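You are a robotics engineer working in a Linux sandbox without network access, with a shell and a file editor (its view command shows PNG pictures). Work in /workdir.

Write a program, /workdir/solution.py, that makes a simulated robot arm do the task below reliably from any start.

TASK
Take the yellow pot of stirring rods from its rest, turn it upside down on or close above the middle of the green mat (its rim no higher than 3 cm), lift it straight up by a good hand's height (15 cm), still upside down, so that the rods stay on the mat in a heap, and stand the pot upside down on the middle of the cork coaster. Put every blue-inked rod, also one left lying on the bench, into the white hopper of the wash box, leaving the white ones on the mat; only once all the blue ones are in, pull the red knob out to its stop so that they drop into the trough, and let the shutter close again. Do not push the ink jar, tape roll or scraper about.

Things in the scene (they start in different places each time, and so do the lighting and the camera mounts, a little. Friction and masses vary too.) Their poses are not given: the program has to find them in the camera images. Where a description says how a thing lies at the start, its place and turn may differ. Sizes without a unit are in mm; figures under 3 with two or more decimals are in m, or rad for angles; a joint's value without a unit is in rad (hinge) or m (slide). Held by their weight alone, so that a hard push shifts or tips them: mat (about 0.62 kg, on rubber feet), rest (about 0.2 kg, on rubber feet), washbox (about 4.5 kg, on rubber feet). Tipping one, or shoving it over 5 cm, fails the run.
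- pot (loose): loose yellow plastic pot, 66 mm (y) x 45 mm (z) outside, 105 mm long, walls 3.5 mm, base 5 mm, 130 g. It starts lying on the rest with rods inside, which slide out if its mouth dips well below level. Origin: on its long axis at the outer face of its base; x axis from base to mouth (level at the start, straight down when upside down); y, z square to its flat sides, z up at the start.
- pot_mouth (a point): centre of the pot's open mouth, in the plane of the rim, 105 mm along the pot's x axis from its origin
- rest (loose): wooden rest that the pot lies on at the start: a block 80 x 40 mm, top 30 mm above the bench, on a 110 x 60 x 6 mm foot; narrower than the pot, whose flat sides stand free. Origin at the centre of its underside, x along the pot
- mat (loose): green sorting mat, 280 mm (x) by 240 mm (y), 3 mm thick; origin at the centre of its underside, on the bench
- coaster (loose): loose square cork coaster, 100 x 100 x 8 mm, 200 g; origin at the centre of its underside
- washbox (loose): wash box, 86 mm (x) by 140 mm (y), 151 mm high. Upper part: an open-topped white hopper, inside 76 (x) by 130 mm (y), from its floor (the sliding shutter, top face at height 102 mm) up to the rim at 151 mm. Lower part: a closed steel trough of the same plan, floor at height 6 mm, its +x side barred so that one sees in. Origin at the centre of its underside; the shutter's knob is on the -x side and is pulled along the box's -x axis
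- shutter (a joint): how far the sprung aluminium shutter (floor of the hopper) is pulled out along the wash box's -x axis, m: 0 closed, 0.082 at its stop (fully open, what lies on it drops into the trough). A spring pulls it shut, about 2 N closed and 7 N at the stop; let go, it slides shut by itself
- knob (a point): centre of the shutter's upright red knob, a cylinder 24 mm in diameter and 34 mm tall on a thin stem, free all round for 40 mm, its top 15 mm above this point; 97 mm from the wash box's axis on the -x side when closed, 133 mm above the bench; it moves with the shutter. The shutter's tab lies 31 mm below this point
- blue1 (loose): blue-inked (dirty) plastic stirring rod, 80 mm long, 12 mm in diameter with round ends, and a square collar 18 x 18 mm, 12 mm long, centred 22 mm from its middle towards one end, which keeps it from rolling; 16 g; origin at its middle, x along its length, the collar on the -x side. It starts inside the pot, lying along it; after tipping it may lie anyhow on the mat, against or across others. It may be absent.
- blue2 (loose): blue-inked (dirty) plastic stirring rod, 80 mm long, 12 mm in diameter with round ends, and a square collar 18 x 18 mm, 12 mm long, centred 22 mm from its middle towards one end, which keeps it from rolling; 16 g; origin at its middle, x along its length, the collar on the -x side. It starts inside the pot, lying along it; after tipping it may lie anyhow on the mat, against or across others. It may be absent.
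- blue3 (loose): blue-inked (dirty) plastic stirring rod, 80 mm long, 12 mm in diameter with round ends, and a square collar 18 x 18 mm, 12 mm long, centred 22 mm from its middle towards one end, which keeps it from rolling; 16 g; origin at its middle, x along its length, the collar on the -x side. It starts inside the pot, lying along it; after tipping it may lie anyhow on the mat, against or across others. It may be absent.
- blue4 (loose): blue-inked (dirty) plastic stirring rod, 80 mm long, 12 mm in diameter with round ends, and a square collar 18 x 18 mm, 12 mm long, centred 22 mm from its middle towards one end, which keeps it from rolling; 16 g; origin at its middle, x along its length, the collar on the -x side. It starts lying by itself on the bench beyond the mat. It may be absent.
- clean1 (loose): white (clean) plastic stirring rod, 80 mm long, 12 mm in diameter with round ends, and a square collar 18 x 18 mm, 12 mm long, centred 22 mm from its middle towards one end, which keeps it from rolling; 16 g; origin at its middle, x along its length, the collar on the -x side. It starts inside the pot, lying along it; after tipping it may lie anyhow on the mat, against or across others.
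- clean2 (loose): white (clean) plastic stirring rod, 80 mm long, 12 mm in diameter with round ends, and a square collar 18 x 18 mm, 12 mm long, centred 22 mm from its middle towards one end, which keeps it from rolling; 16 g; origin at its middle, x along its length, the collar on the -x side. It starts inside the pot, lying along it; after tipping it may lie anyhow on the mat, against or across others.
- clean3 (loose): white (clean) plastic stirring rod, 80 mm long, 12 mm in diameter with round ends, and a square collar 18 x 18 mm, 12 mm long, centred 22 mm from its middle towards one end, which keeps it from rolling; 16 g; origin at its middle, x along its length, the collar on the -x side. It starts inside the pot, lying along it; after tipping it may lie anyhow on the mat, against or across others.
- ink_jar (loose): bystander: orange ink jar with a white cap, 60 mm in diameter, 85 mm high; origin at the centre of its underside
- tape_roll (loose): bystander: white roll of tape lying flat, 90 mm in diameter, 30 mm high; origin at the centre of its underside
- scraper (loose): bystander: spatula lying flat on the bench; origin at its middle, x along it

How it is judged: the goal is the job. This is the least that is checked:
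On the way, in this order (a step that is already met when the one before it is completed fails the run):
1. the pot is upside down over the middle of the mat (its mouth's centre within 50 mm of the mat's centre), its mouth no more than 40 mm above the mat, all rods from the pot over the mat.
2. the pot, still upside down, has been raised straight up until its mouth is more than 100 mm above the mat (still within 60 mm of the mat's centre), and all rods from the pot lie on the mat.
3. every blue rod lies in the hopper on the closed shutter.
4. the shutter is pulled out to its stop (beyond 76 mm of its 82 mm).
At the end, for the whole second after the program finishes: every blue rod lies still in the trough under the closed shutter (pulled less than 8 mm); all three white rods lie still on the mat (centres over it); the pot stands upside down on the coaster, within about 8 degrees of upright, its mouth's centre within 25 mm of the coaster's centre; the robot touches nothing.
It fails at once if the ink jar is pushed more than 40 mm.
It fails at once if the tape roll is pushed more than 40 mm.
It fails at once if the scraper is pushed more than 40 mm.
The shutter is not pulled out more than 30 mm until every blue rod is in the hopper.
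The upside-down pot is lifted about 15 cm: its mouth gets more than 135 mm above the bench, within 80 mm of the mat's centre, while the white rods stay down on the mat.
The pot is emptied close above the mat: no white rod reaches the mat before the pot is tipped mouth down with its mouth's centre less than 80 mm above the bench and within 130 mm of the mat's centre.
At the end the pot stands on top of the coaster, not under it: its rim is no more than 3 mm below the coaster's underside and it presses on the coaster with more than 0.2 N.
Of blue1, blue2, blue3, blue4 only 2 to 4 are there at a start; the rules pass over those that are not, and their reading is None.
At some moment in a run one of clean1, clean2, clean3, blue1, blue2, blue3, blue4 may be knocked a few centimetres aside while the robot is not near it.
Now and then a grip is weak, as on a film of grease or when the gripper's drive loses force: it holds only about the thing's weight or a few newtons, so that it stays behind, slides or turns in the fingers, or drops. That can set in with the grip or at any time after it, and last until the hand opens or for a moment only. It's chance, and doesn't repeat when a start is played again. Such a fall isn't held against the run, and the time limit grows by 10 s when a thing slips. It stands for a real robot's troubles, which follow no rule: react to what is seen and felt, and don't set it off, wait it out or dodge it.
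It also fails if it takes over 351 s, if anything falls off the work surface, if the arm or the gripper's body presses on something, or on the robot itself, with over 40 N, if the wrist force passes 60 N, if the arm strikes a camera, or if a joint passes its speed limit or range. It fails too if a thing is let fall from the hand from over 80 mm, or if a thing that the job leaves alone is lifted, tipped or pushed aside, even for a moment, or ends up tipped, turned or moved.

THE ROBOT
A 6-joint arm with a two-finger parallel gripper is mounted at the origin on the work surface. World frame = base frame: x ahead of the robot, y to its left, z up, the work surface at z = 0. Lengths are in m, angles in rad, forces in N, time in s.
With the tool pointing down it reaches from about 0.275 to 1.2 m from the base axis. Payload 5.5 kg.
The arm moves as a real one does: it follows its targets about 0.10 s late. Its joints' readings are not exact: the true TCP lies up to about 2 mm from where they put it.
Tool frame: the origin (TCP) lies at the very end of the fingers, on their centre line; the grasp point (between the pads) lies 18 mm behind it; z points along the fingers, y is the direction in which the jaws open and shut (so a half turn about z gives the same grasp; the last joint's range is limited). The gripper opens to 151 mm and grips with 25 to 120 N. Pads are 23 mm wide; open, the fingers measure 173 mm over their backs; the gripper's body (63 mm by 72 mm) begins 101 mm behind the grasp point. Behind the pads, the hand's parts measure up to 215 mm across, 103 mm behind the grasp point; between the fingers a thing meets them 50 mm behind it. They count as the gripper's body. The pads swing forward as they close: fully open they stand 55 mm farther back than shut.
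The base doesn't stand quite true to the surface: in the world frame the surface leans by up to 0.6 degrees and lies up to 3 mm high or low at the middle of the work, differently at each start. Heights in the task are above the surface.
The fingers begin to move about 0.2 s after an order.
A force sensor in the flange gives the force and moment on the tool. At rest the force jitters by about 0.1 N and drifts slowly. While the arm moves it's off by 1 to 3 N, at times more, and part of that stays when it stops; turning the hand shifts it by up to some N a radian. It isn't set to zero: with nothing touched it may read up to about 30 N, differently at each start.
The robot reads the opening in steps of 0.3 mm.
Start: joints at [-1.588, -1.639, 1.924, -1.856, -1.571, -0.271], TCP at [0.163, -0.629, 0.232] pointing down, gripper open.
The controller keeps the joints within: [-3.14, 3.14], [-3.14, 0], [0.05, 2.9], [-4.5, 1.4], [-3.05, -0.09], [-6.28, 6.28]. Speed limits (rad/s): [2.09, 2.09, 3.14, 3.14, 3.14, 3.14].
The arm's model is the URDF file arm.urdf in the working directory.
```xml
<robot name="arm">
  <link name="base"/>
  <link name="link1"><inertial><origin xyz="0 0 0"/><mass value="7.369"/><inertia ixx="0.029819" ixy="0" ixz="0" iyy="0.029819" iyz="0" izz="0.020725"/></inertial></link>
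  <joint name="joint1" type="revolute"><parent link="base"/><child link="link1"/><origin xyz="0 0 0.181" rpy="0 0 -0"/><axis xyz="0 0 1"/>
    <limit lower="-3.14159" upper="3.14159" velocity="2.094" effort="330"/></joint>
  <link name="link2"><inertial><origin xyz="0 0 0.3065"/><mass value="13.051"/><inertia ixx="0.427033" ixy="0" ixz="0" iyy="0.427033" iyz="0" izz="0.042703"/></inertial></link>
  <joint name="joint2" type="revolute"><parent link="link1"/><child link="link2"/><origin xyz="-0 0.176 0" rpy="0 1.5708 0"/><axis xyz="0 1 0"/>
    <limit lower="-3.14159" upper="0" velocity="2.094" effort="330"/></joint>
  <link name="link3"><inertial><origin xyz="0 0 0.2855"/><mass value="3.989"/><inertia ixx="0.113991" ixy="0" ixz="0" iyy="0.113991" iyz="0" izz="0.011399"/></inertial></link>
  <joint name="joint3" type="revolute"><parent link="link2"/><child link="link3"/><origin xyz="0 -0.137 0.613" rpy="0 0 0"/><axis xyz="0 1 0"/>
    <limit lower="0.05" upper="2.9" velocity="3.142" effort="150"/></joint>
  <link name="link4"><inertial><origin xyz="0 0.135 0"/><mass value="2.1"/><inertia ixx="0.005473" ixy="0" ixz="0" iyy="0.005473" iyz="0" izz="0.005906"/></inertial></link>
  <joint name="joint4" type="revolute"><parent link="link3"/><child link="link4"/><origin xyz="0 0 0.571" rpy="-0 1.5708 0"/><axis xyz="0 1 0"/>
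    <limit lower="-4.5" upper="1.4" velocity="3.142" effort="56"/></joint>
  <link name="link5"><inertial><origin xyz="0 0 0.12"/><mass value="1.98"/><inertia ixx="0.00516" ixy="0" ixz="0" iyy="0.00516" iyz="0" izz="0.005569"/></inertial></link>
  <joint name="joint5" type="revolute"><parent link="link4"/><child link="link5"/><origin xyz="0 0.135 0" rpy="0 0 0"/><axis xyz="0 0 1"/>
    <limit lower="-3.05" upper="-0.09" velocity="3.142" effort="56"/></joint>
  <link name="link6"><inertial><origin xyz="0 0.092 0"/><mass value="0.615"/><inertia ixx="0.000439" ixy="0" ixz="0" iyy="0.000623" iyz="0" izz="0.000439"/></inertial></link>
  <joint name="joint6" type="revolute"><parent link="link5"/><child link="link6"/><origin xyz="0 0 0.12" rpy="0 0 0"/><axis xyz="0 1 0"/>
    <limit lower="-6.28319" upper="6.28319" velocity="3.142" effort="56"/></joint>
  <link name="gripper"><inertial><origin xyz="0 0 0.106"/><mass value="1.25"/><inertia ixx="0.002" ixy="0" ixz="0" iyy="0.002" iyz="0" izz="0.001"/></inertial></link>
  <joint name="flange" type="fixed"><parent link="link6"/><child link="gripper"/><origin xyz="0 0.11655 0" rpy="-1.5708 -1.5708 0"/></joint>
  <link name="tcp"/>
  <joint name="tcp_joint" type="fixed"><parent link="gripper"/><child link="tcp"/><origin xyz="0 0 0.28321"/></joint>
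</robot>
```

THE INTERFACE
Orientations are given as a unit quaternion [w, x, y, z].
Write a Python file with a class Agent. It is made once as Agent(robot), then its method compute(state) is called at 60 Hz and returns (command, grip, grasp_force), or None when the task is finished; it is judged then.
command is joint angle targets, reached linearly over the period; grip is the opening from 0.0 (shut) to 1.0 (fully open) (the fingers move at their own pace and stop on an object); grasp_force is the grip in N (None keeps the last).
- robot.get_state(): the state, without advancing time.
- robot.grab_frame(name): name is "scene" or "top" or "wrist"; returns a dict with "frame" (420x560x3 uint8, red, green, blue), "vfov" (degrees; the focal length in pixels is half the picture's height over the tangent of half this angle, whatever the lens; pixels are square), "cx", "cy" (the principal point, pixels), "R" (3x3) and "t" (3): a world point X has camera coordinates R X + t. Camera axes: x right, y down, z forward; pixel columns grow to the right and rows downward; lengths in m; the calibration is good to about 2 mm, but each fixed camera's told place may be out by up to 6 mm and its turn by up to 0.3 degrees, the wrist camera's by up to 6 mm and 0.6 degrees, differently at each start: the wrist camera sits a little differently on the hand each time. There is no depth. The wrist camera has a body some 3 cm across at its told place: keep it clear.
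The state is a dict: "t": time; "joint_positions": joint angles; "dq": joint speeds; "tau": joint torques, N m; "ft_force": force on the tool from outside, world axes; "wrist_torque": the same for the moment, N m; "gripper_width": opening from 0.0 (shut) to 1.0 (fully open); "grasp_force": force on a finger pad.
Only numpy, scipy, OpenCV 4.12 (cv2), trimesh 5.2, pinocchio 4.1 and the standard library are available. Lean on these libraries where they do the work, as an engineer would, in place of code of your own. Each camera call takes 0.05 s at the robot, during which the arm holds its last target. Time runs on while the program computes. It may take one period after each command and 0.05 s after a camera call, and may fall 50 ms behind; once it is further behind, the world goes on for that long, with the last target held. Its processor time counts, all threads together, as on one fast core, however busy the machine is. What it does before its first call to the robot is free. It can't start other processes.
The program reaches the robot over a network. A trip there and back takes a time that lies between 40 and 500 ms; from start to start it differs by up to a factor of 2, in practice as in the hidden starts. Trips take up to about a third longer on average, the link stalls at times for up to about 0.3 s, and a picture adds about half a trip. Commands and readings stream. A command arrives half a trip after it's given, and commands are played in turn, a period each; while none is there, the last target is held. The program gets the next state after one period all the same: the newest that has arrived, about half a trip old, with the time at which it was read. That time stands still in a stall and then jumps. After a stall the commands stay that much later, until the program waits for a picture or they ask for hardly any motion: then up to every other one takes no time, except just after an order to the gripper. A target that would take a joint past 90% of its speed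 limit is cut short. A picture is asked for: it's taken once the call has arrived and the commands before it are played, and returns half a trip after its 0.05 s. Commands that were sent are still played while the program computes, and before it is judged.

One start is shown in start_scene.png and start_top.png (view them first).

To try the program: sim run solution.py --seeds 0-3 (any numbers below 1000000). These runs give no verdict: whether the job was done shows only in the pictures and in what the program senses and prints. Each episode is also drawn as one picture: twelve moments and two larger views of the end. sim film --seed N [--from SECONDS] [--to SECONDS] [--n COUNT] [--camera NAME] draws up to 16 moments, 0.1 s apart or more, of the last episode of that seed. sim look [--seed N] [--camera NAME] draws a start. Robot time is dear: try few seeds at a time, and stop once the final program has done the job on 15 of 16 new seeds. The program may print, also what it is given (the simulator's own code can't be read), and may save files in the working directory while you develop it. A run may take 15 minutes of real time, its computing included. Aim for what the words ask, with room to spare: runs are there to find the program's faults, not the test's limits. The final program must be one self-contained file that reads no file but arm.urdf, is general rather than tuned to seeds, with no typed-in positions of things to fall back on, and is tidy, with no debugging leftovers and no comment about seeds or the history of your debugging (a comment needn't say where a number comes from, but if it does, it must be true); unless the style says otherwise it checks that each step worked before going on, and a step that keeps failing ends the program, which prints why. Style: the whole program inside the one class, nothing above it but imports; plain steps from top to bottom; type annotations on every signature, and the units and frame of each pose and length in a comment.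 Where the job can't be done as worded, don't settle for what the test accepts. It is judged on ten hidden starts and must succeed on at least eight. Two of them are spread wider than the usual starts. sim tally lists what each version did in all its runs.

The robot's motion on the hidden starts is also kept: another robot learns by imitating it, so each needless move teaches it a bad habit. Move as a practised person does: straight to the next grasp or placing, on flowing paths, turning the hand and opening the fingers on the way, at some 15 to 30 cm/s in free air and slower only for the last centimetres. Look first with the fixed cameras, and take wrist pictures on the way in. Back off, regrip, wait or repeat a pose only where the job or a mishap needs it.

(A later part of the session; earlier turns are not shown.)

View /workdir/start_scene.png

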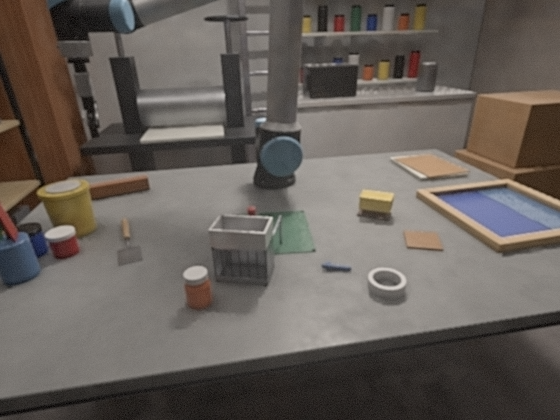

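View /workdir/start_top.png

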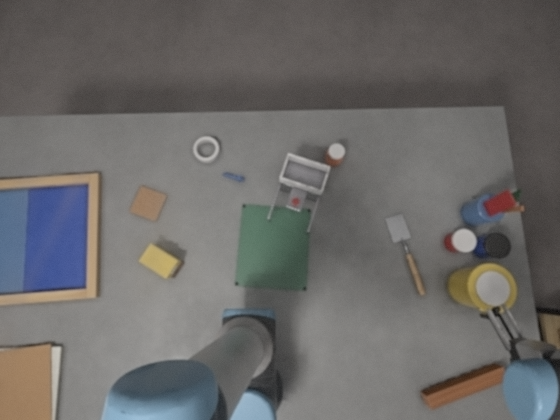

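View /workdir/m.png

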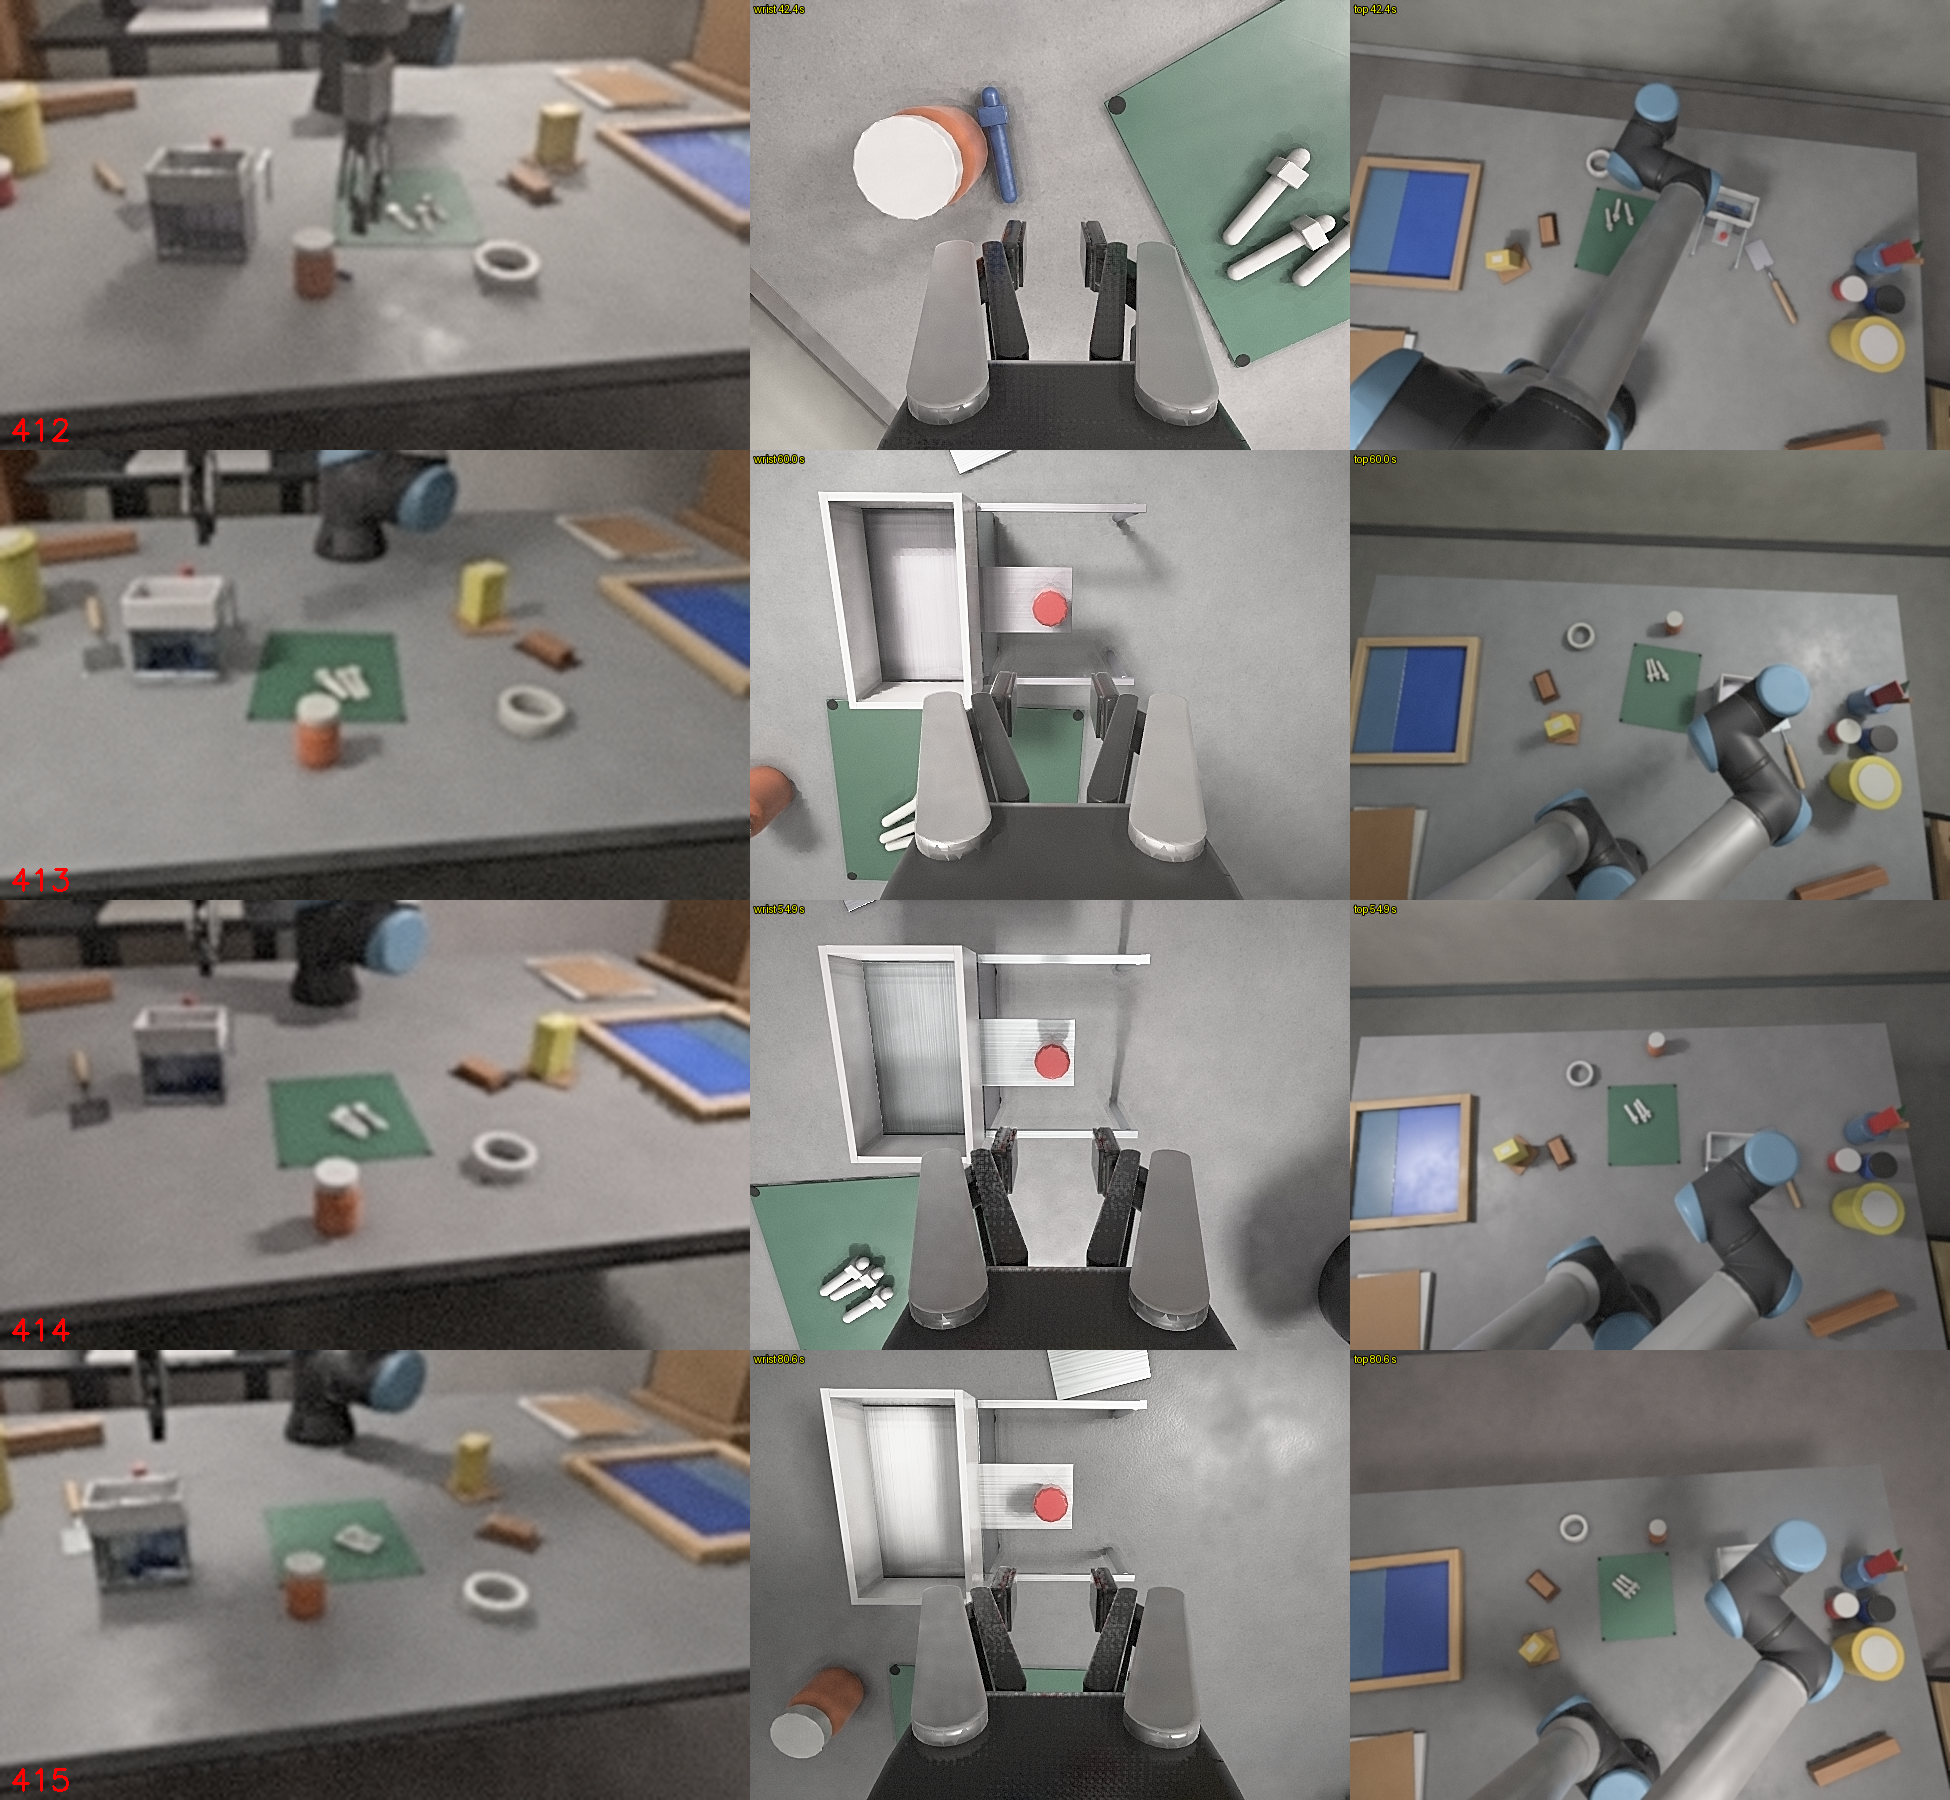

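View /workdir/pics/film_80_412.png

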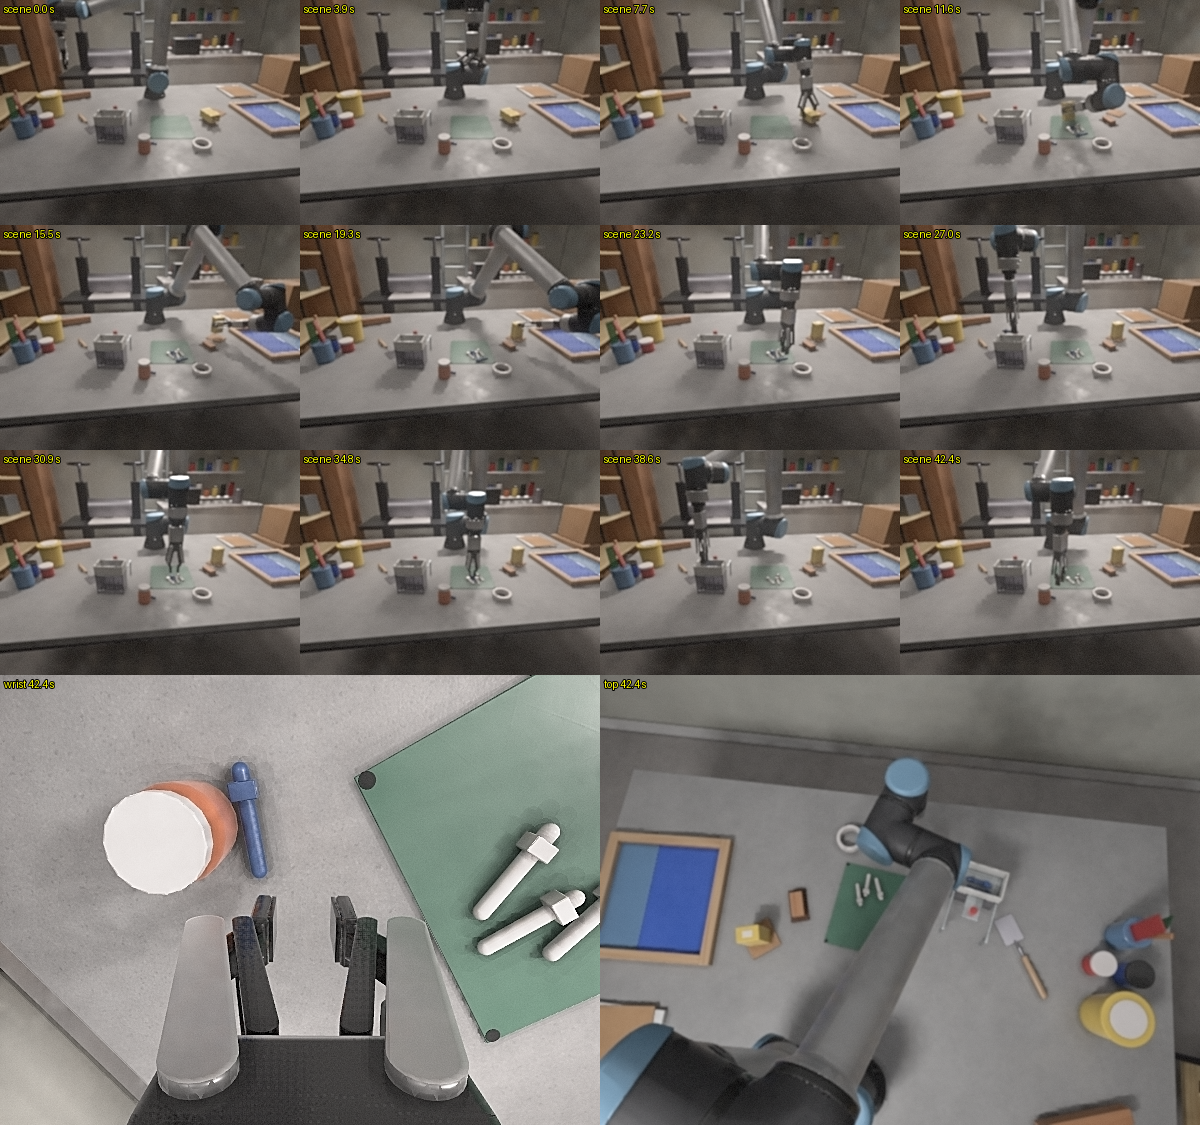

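```bash
cd /workdir; sim film --seed 415 --from 48 --to 70 --n 16 --camera wrist; sim film --seed 403 --from 30 --to 40 --n 12 --camera wrist
```

```text
picture: /workdir/pics/part_18_415.png
picture: /workdir/pics/part_19_403.png
```

View /workdir/pics/part_18_415.png

View /workdir/pics/part_19_403.png

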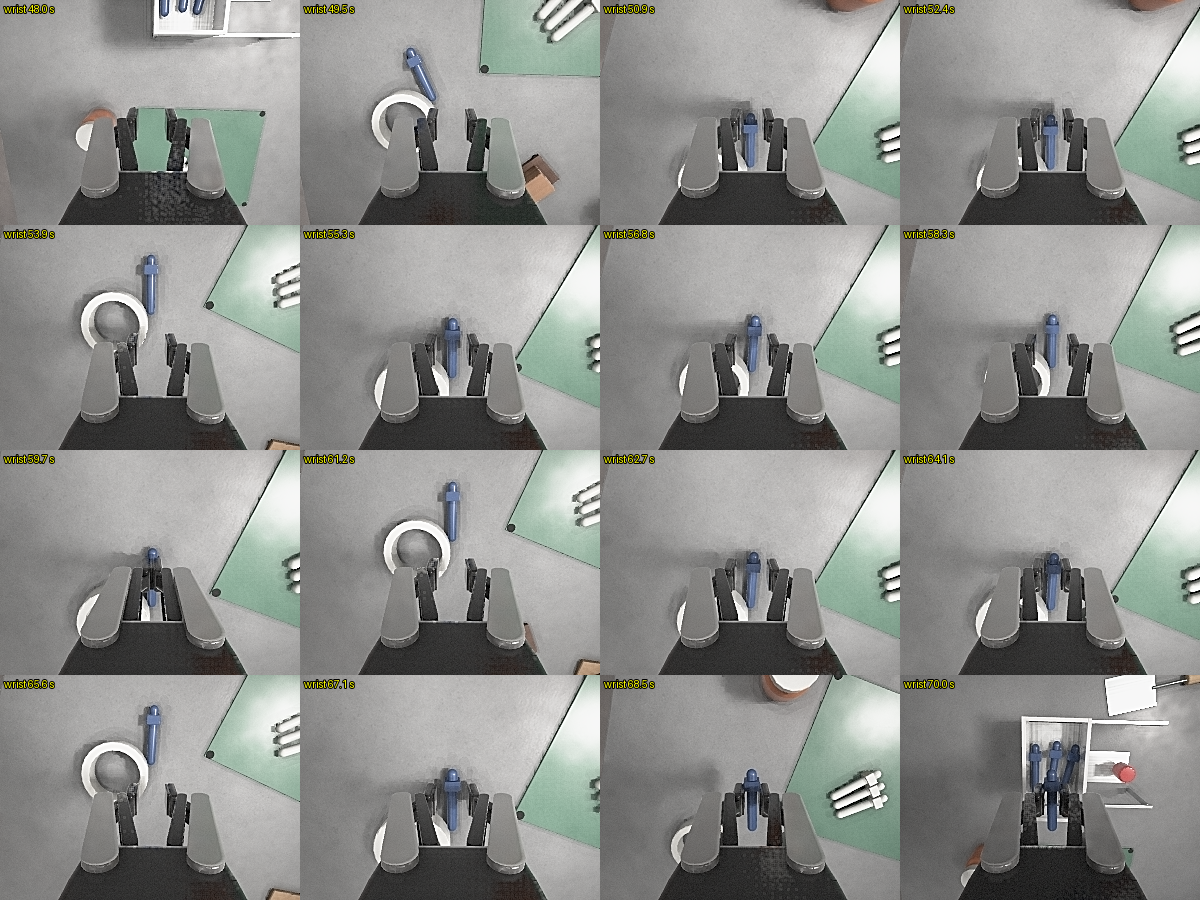

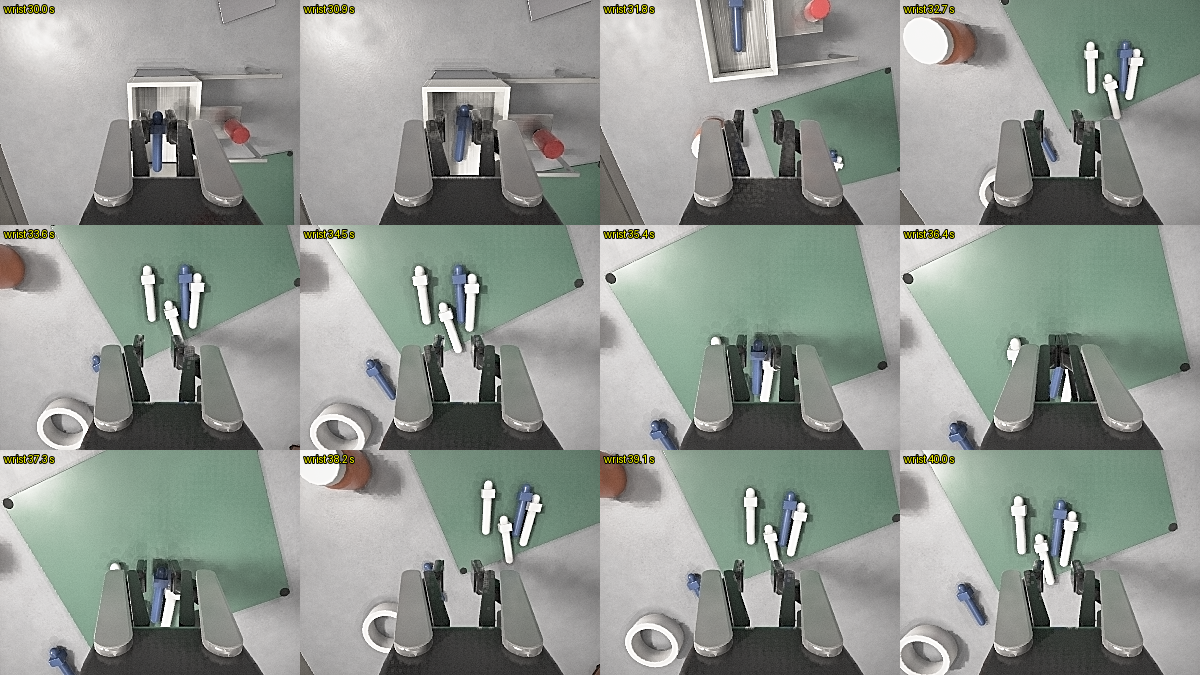

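```bash
cd /workdir; cat dev/t10.py | head -50; ls; ls data | head
```

```text
from t3 import *
L,q0,p0=pickle.load(open('data/layouts.pk','rb')); rng=np.random.default_rng(1); U=rng.uniform; a.bench=np.zeros(3)
a.state={'gripper_width':.43,'t':0}
def foot(P,k):
    B={'mat':a.MAT,'coaster':a.COASTER,'rest':np.array([[-.055,-.035,0],[.055,.035,0]]),'box':np.array([[-.168,-.072,0],[.043,.072,0]]),'tape':np.array([[-.04,-.04,0],[.04,.04,0]]),'jar':np.array([[-.028,-.028,0],[.028,.028,0]])}[k]
    m={'mat':.003,'box':.003}.get(k,.015)
    return np.float32(cv2.convexHull(np.float32(a.apply(P[k],a.corners(B+[[-m,-m,0],[m,m,0]]))[:,:2]*100)))
def rnd():
    while True:
        ob=lambda x,y,d=(0,0): a.on_bench(np.array([U(*x),U(*y)]),np.radians(U(*d)))
        P=dict(mat=ob((.38,.64),(-.14,.14),(-15,15)),coaster=ob((.32,.72),(.1,.44),(0,90)),rest=ob((.34,.66),(.16,.45),(0,70)),box=ob((.45,.72),(-.45,-.16),(-30,15)),tape=ob((.6,.82),(0,.22)),jar=ob((.66,.88),(-.25,0)))
        K=list(P)
        if all(cv2.intersectConvexConvex(foot(P,i),foot(P,j))[0]==0 for n,i in enumerate(K) for j in K[:n]):
            P['pot']=P['rest']@a.placement([-.0525,0,.0525]); return P
def go(legs,ign):
    g=9;last=a.pose
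    for p,_ in legs:
        for x in a.between(last,p,.03):
            a.joints=a.solve(x,a.joints,.08); a.require(a.joints is not None,'reach'); g=min(g,a.clearance(x,.065,a.joints,ign))
        last=a.pose=p
    return g
out=[];N=0
for P in [P for P in L if P['tape'][0,3]>.3 and P['jar'][0,3]>.3]+[rnd() for _ in range(200)]:
    a.places=dict(P); a.pot_box=a.POT; a.joints,a.pose=q0,p0; a.load=np.zeros((0,3)); a.held_width=.065; st='grasp'; N+=1
    try:
        g=a.pot_grasp(); go([(g,1)],['pot','rest']); g0=a.clearance(g,.098,a.joints,['pot','rest']); a.hold_pot(a.hand_placement(g),P['pot']); y0=g[3]
        st='pour'; y=a.best_yaw(a.pouring_poses,a.pouring_cost); lifted=a.shifted(a.pose,.045); over=a.shifted(a.pouring_poses(y)[0],.025)
        st='carry'; g1=go([(lifted,1),*a.route(lifted,over,.065,ignore=['pot','rest'])],['pot','rest']); g2=go([(p,1) for p in a.pouring_poses(y)],['pot'])
        st='lift'; go([(a.shifted(a.pose,.15),1)],['pot'])
        st='coaster'; y2=a.best_yaw(a.coaster_poses,a.turning_cost); o=a.coaster_poses(y2); st='carry2'; g3=go(a.route(a.pose,o[0],.065,ignore=['pot'])+[(o[2],1)],['pot']); g4=a.clearance(a.pose,.096,a.joints,['pot'])
        st='away'; go([(a.shifted(a.pose,.045,.06),1)],['pot'])
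        out.append([g0,g1,g2,g3,g4,np.degrees(y-y0),np.degrees(y2-y)])
    except a.Failure as e: print(N,st,e,{k:(*P[k][:2,3].round(2).tolist(),round(np.degrees(a.yaw_of(P[k][:3,0])))) for k in('mat','box','rest','coaster')})
out=np.array(out); print(N,len(out)); print(np.percentile(out,[0,2,10,50,90,100],axis=0).round(3))
A.txt
B.txt
C.txt
arm.urdf
data
dev
dev_bak
m.png
m2.png
m3.png
pics
solution.py
start_scene.png
start_top.png
M1.npy
layouts.pk
old
p0_1799217211.pkl
p1_1799217878.pkl
r_1799225022_34ad.pkl
r_1799225022_4856.pkl
r_1799225022_7036.pkl
top
```

```bash
cd /workdir; cat dev/t3.py | head -30; ls data/top | wc -l; ls data/top | head -3; ls data/old | wc -l; sim look --help 2>&1 | head -12
```

```text
import sys; sys.path.insert(0,'.')
from k import *
import solution,time
class R:
    def grab_frame(s,n): return s.f
a=solution.Agent(R())
def V(f):
    a.robot.f=f; a.pose=f['p']; a.state=f['st']
    if 'ctx' in f: a.__dict__.update(f['ctx'])
    if f['name']=='wrist' and 'mount' not in f.get('ctx',{}): C=np.eye(4);C[:3,:3]=f['R'].T;C[:3,3]=-f['R'].T@f['t']; a.mount=np.linalg.inv(fk(f['q']))@C
    return a.look(f['name'])
def rodpic(v,rods,img=None,c=None):
    sets=[]
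    for r in rods:
        sph=np.random.default_rng(0).normal(size=(200,3)); sph/=np.linalg.norm(sph,axis=1)[:,None]
        sets+=[np.vstack([p+.006*sph for p in a.rod_points(r.ends,np.array([-.034,.034]))]), r.ends[0]+.002*sph]
    u=a.project(v,c).astype(int); x=int(np.clip(u[0]-120,0,320)); y=int(np.clip(u[1]-110,0,200))
    return draw(a,v,sets,img,k=2,crop=(x,y,x+240,y+220))
def test(fs,ims):
    vs=[V(f) for f in fs]; c=a.apply(a.places['mat'],np.array([0,0,.003]))
    t=time.time(); rods=a.find_rods(vs,c); print('time',round(time.time()-t,2))
    for r in rods: print('  ',r.colour,round(r.score,2),((r.ends[:,2]-c[2])*1e3).round(1),(r.ends[:,:2]*1e3).round(1).ravel())
    t=time.time(); g=a.plan_grasp([r for r in rods if r.colour=='blue'],rods) if setattr(a,'joints',fs[-1]['q']) is None else 0; print('plan',round(time.time()-t,2),g and (round(g.cost,1),g.pose,g.opening,g.margin,g.entry))
    c=np.mean([r.ends.mean(0) for r in rods],0)
    ims+=[rodpic(vs[0],rods,c=c),rodpic(vs[-1],rods,c=c),rodpic(vs[-1],[],a.rod_colours(vs[-1])['blue']/2+.5,c),rodpic(vs[-1],[],a.rod_colours(vs[-1])['white']/2+.5,c)]
if 0 and __name__=='__main__':
    ims=[]
    for fn in ['data/old/r_1799218866598.pkl','data/r_1799219146994.pkl','data/r_1799219147134.pkl']:
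        S,F=load(fn); test([f for f in F if f['name']=='wrist'][-2:],ims)
    S,F=load(glob.glob('data/p1*')[0]); a.camera_error['wrist']=a.placement(np.array([3.5584,-2.3585,-.069])/1e3,np.radians([.2273,-.0147,.3539])); a.places['mat']=a.placement([.58582,-.07745,-.0007],np.radians([.087,.608,7.7]))
40
0.png
1.png
10.png
34
usage: sim look [-h] [--seed SEED] [--camera CAMERA]

options:
  -h, --help       show this help message and exit
  --seed SEED
  --camera CAMERA
```

```bash
cd /workdir; python3 - <<'E'
import cv2,numpy as np,glob
ims=[]
for i in range(40):
    im=cv2.imread(f'data/top/{i}.png'); h,w=im.shape[:2]
    c=im[int(h*.28):int(h*.62),int(w*.3):int(w*.68)]; c=cv2.resize(c,(380,255),interpolation=cv2.INTER_CUBIC); cv2.putText(c,str(i),(4,18),0,.6,(0,0,255),2); ims.append(c)
cv2.imwrite('m.png',np.vstack([np.hstack(ims[r*5:r*5+5]) for r in range(8)]))
E
```

View /workdir/m.png

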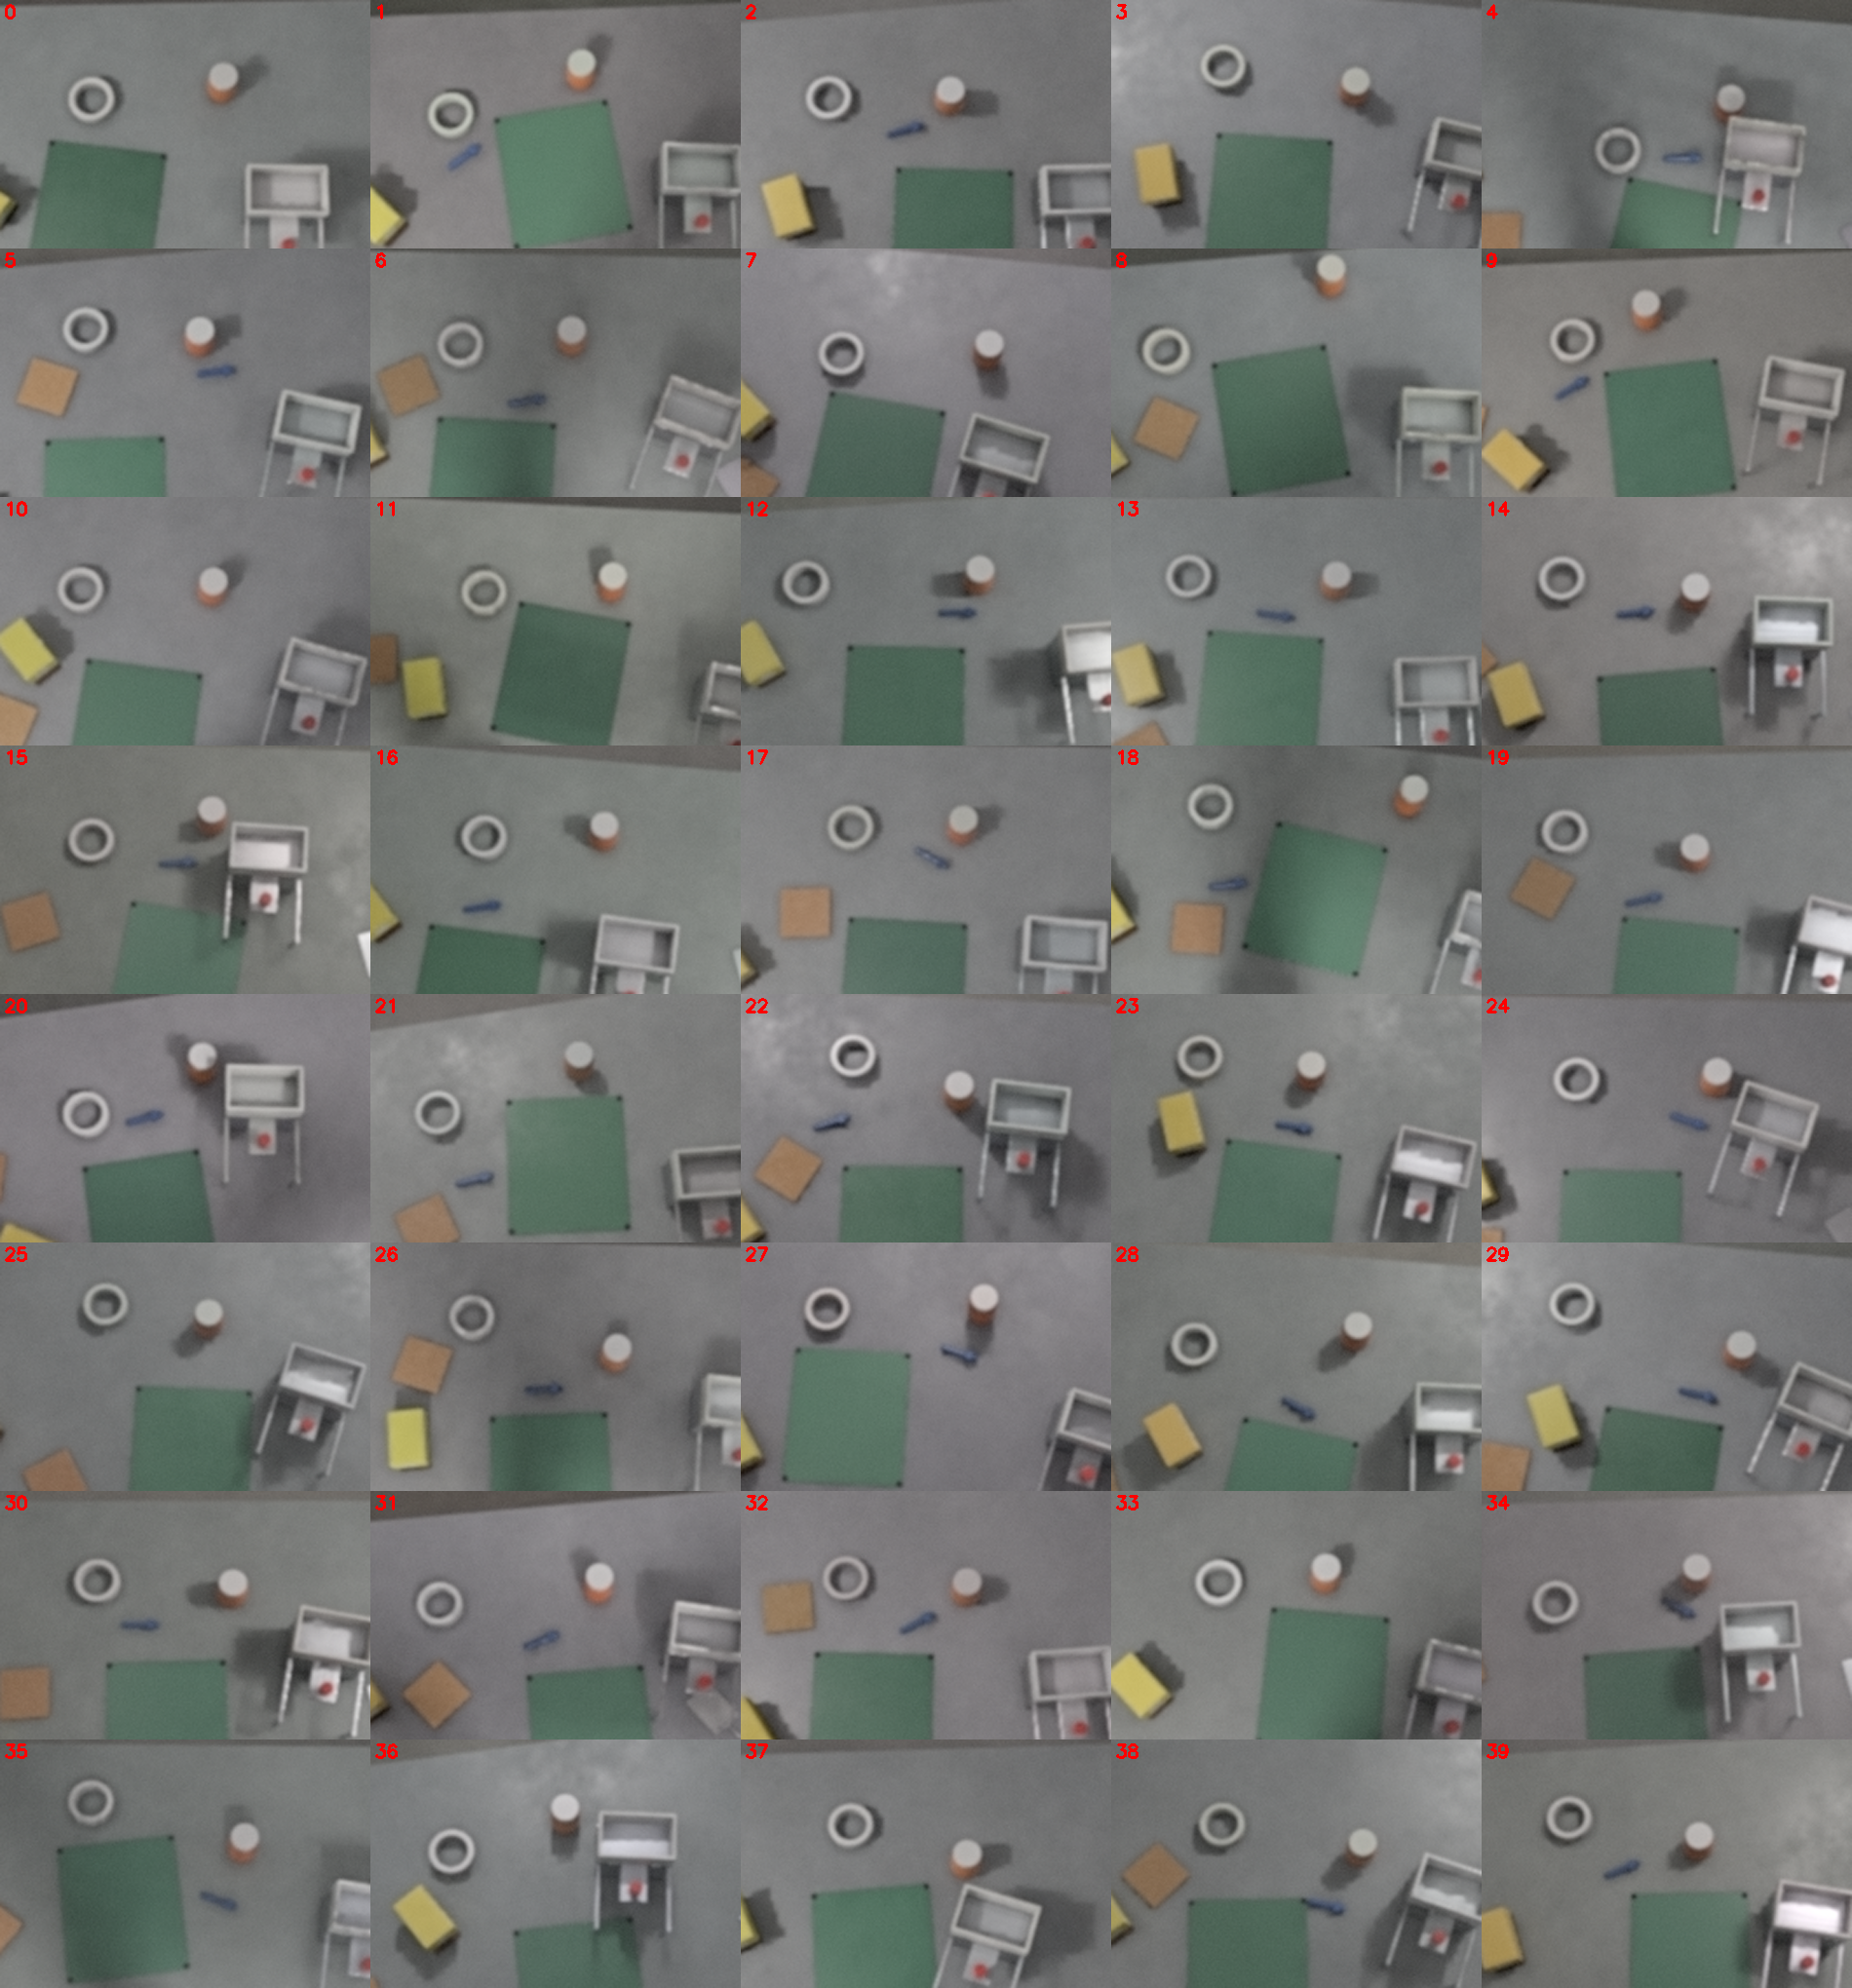

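```bash
cd /workdir; sim look --seed 412 --camera top; sim look --seed 415 --camera top; ls -t pics | head -3
```

```text
picture: /workdir/pics/look_50.png
picture: /workdir/pics/look_51.png
look_51.png
look_50.png
part_19_403.png
```

```bash
cd /workdir; python3 - <<'E'
import cv2,numpy as np
ims=[]
for i in (50,51):
    im=cv2.imread(f'pics/look_{i}.png'); h,w=im.shape[:2]
    ims.append(cv2.resize(im[int(h*.28):int(h*.62),int(w*.3):int(w*.68)],(760,510),interpolation=cv2.INTER_CUBIC))
cv2.imwrite('m.png',np.hstack(ims))
E
rm -rf dev_bak A.txt B.txt C.txt m2.png m3.png; md5sum solution.py; grep -nE "open\(|seed|pickle|print" solution.py
```

View /workdir/m.png

```text
fedfa5c7a0b4f4ac11534827385dbaa3  solution.py
168:        print(f"{self.state['t']:.1f} s: {news}.")
```

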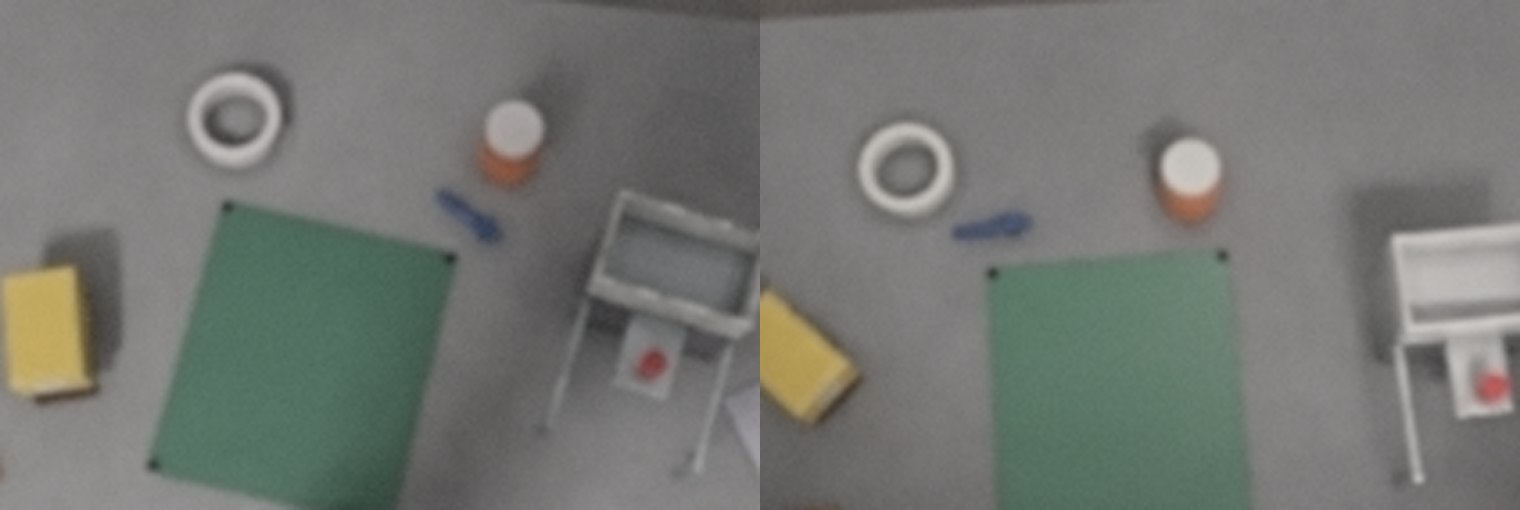

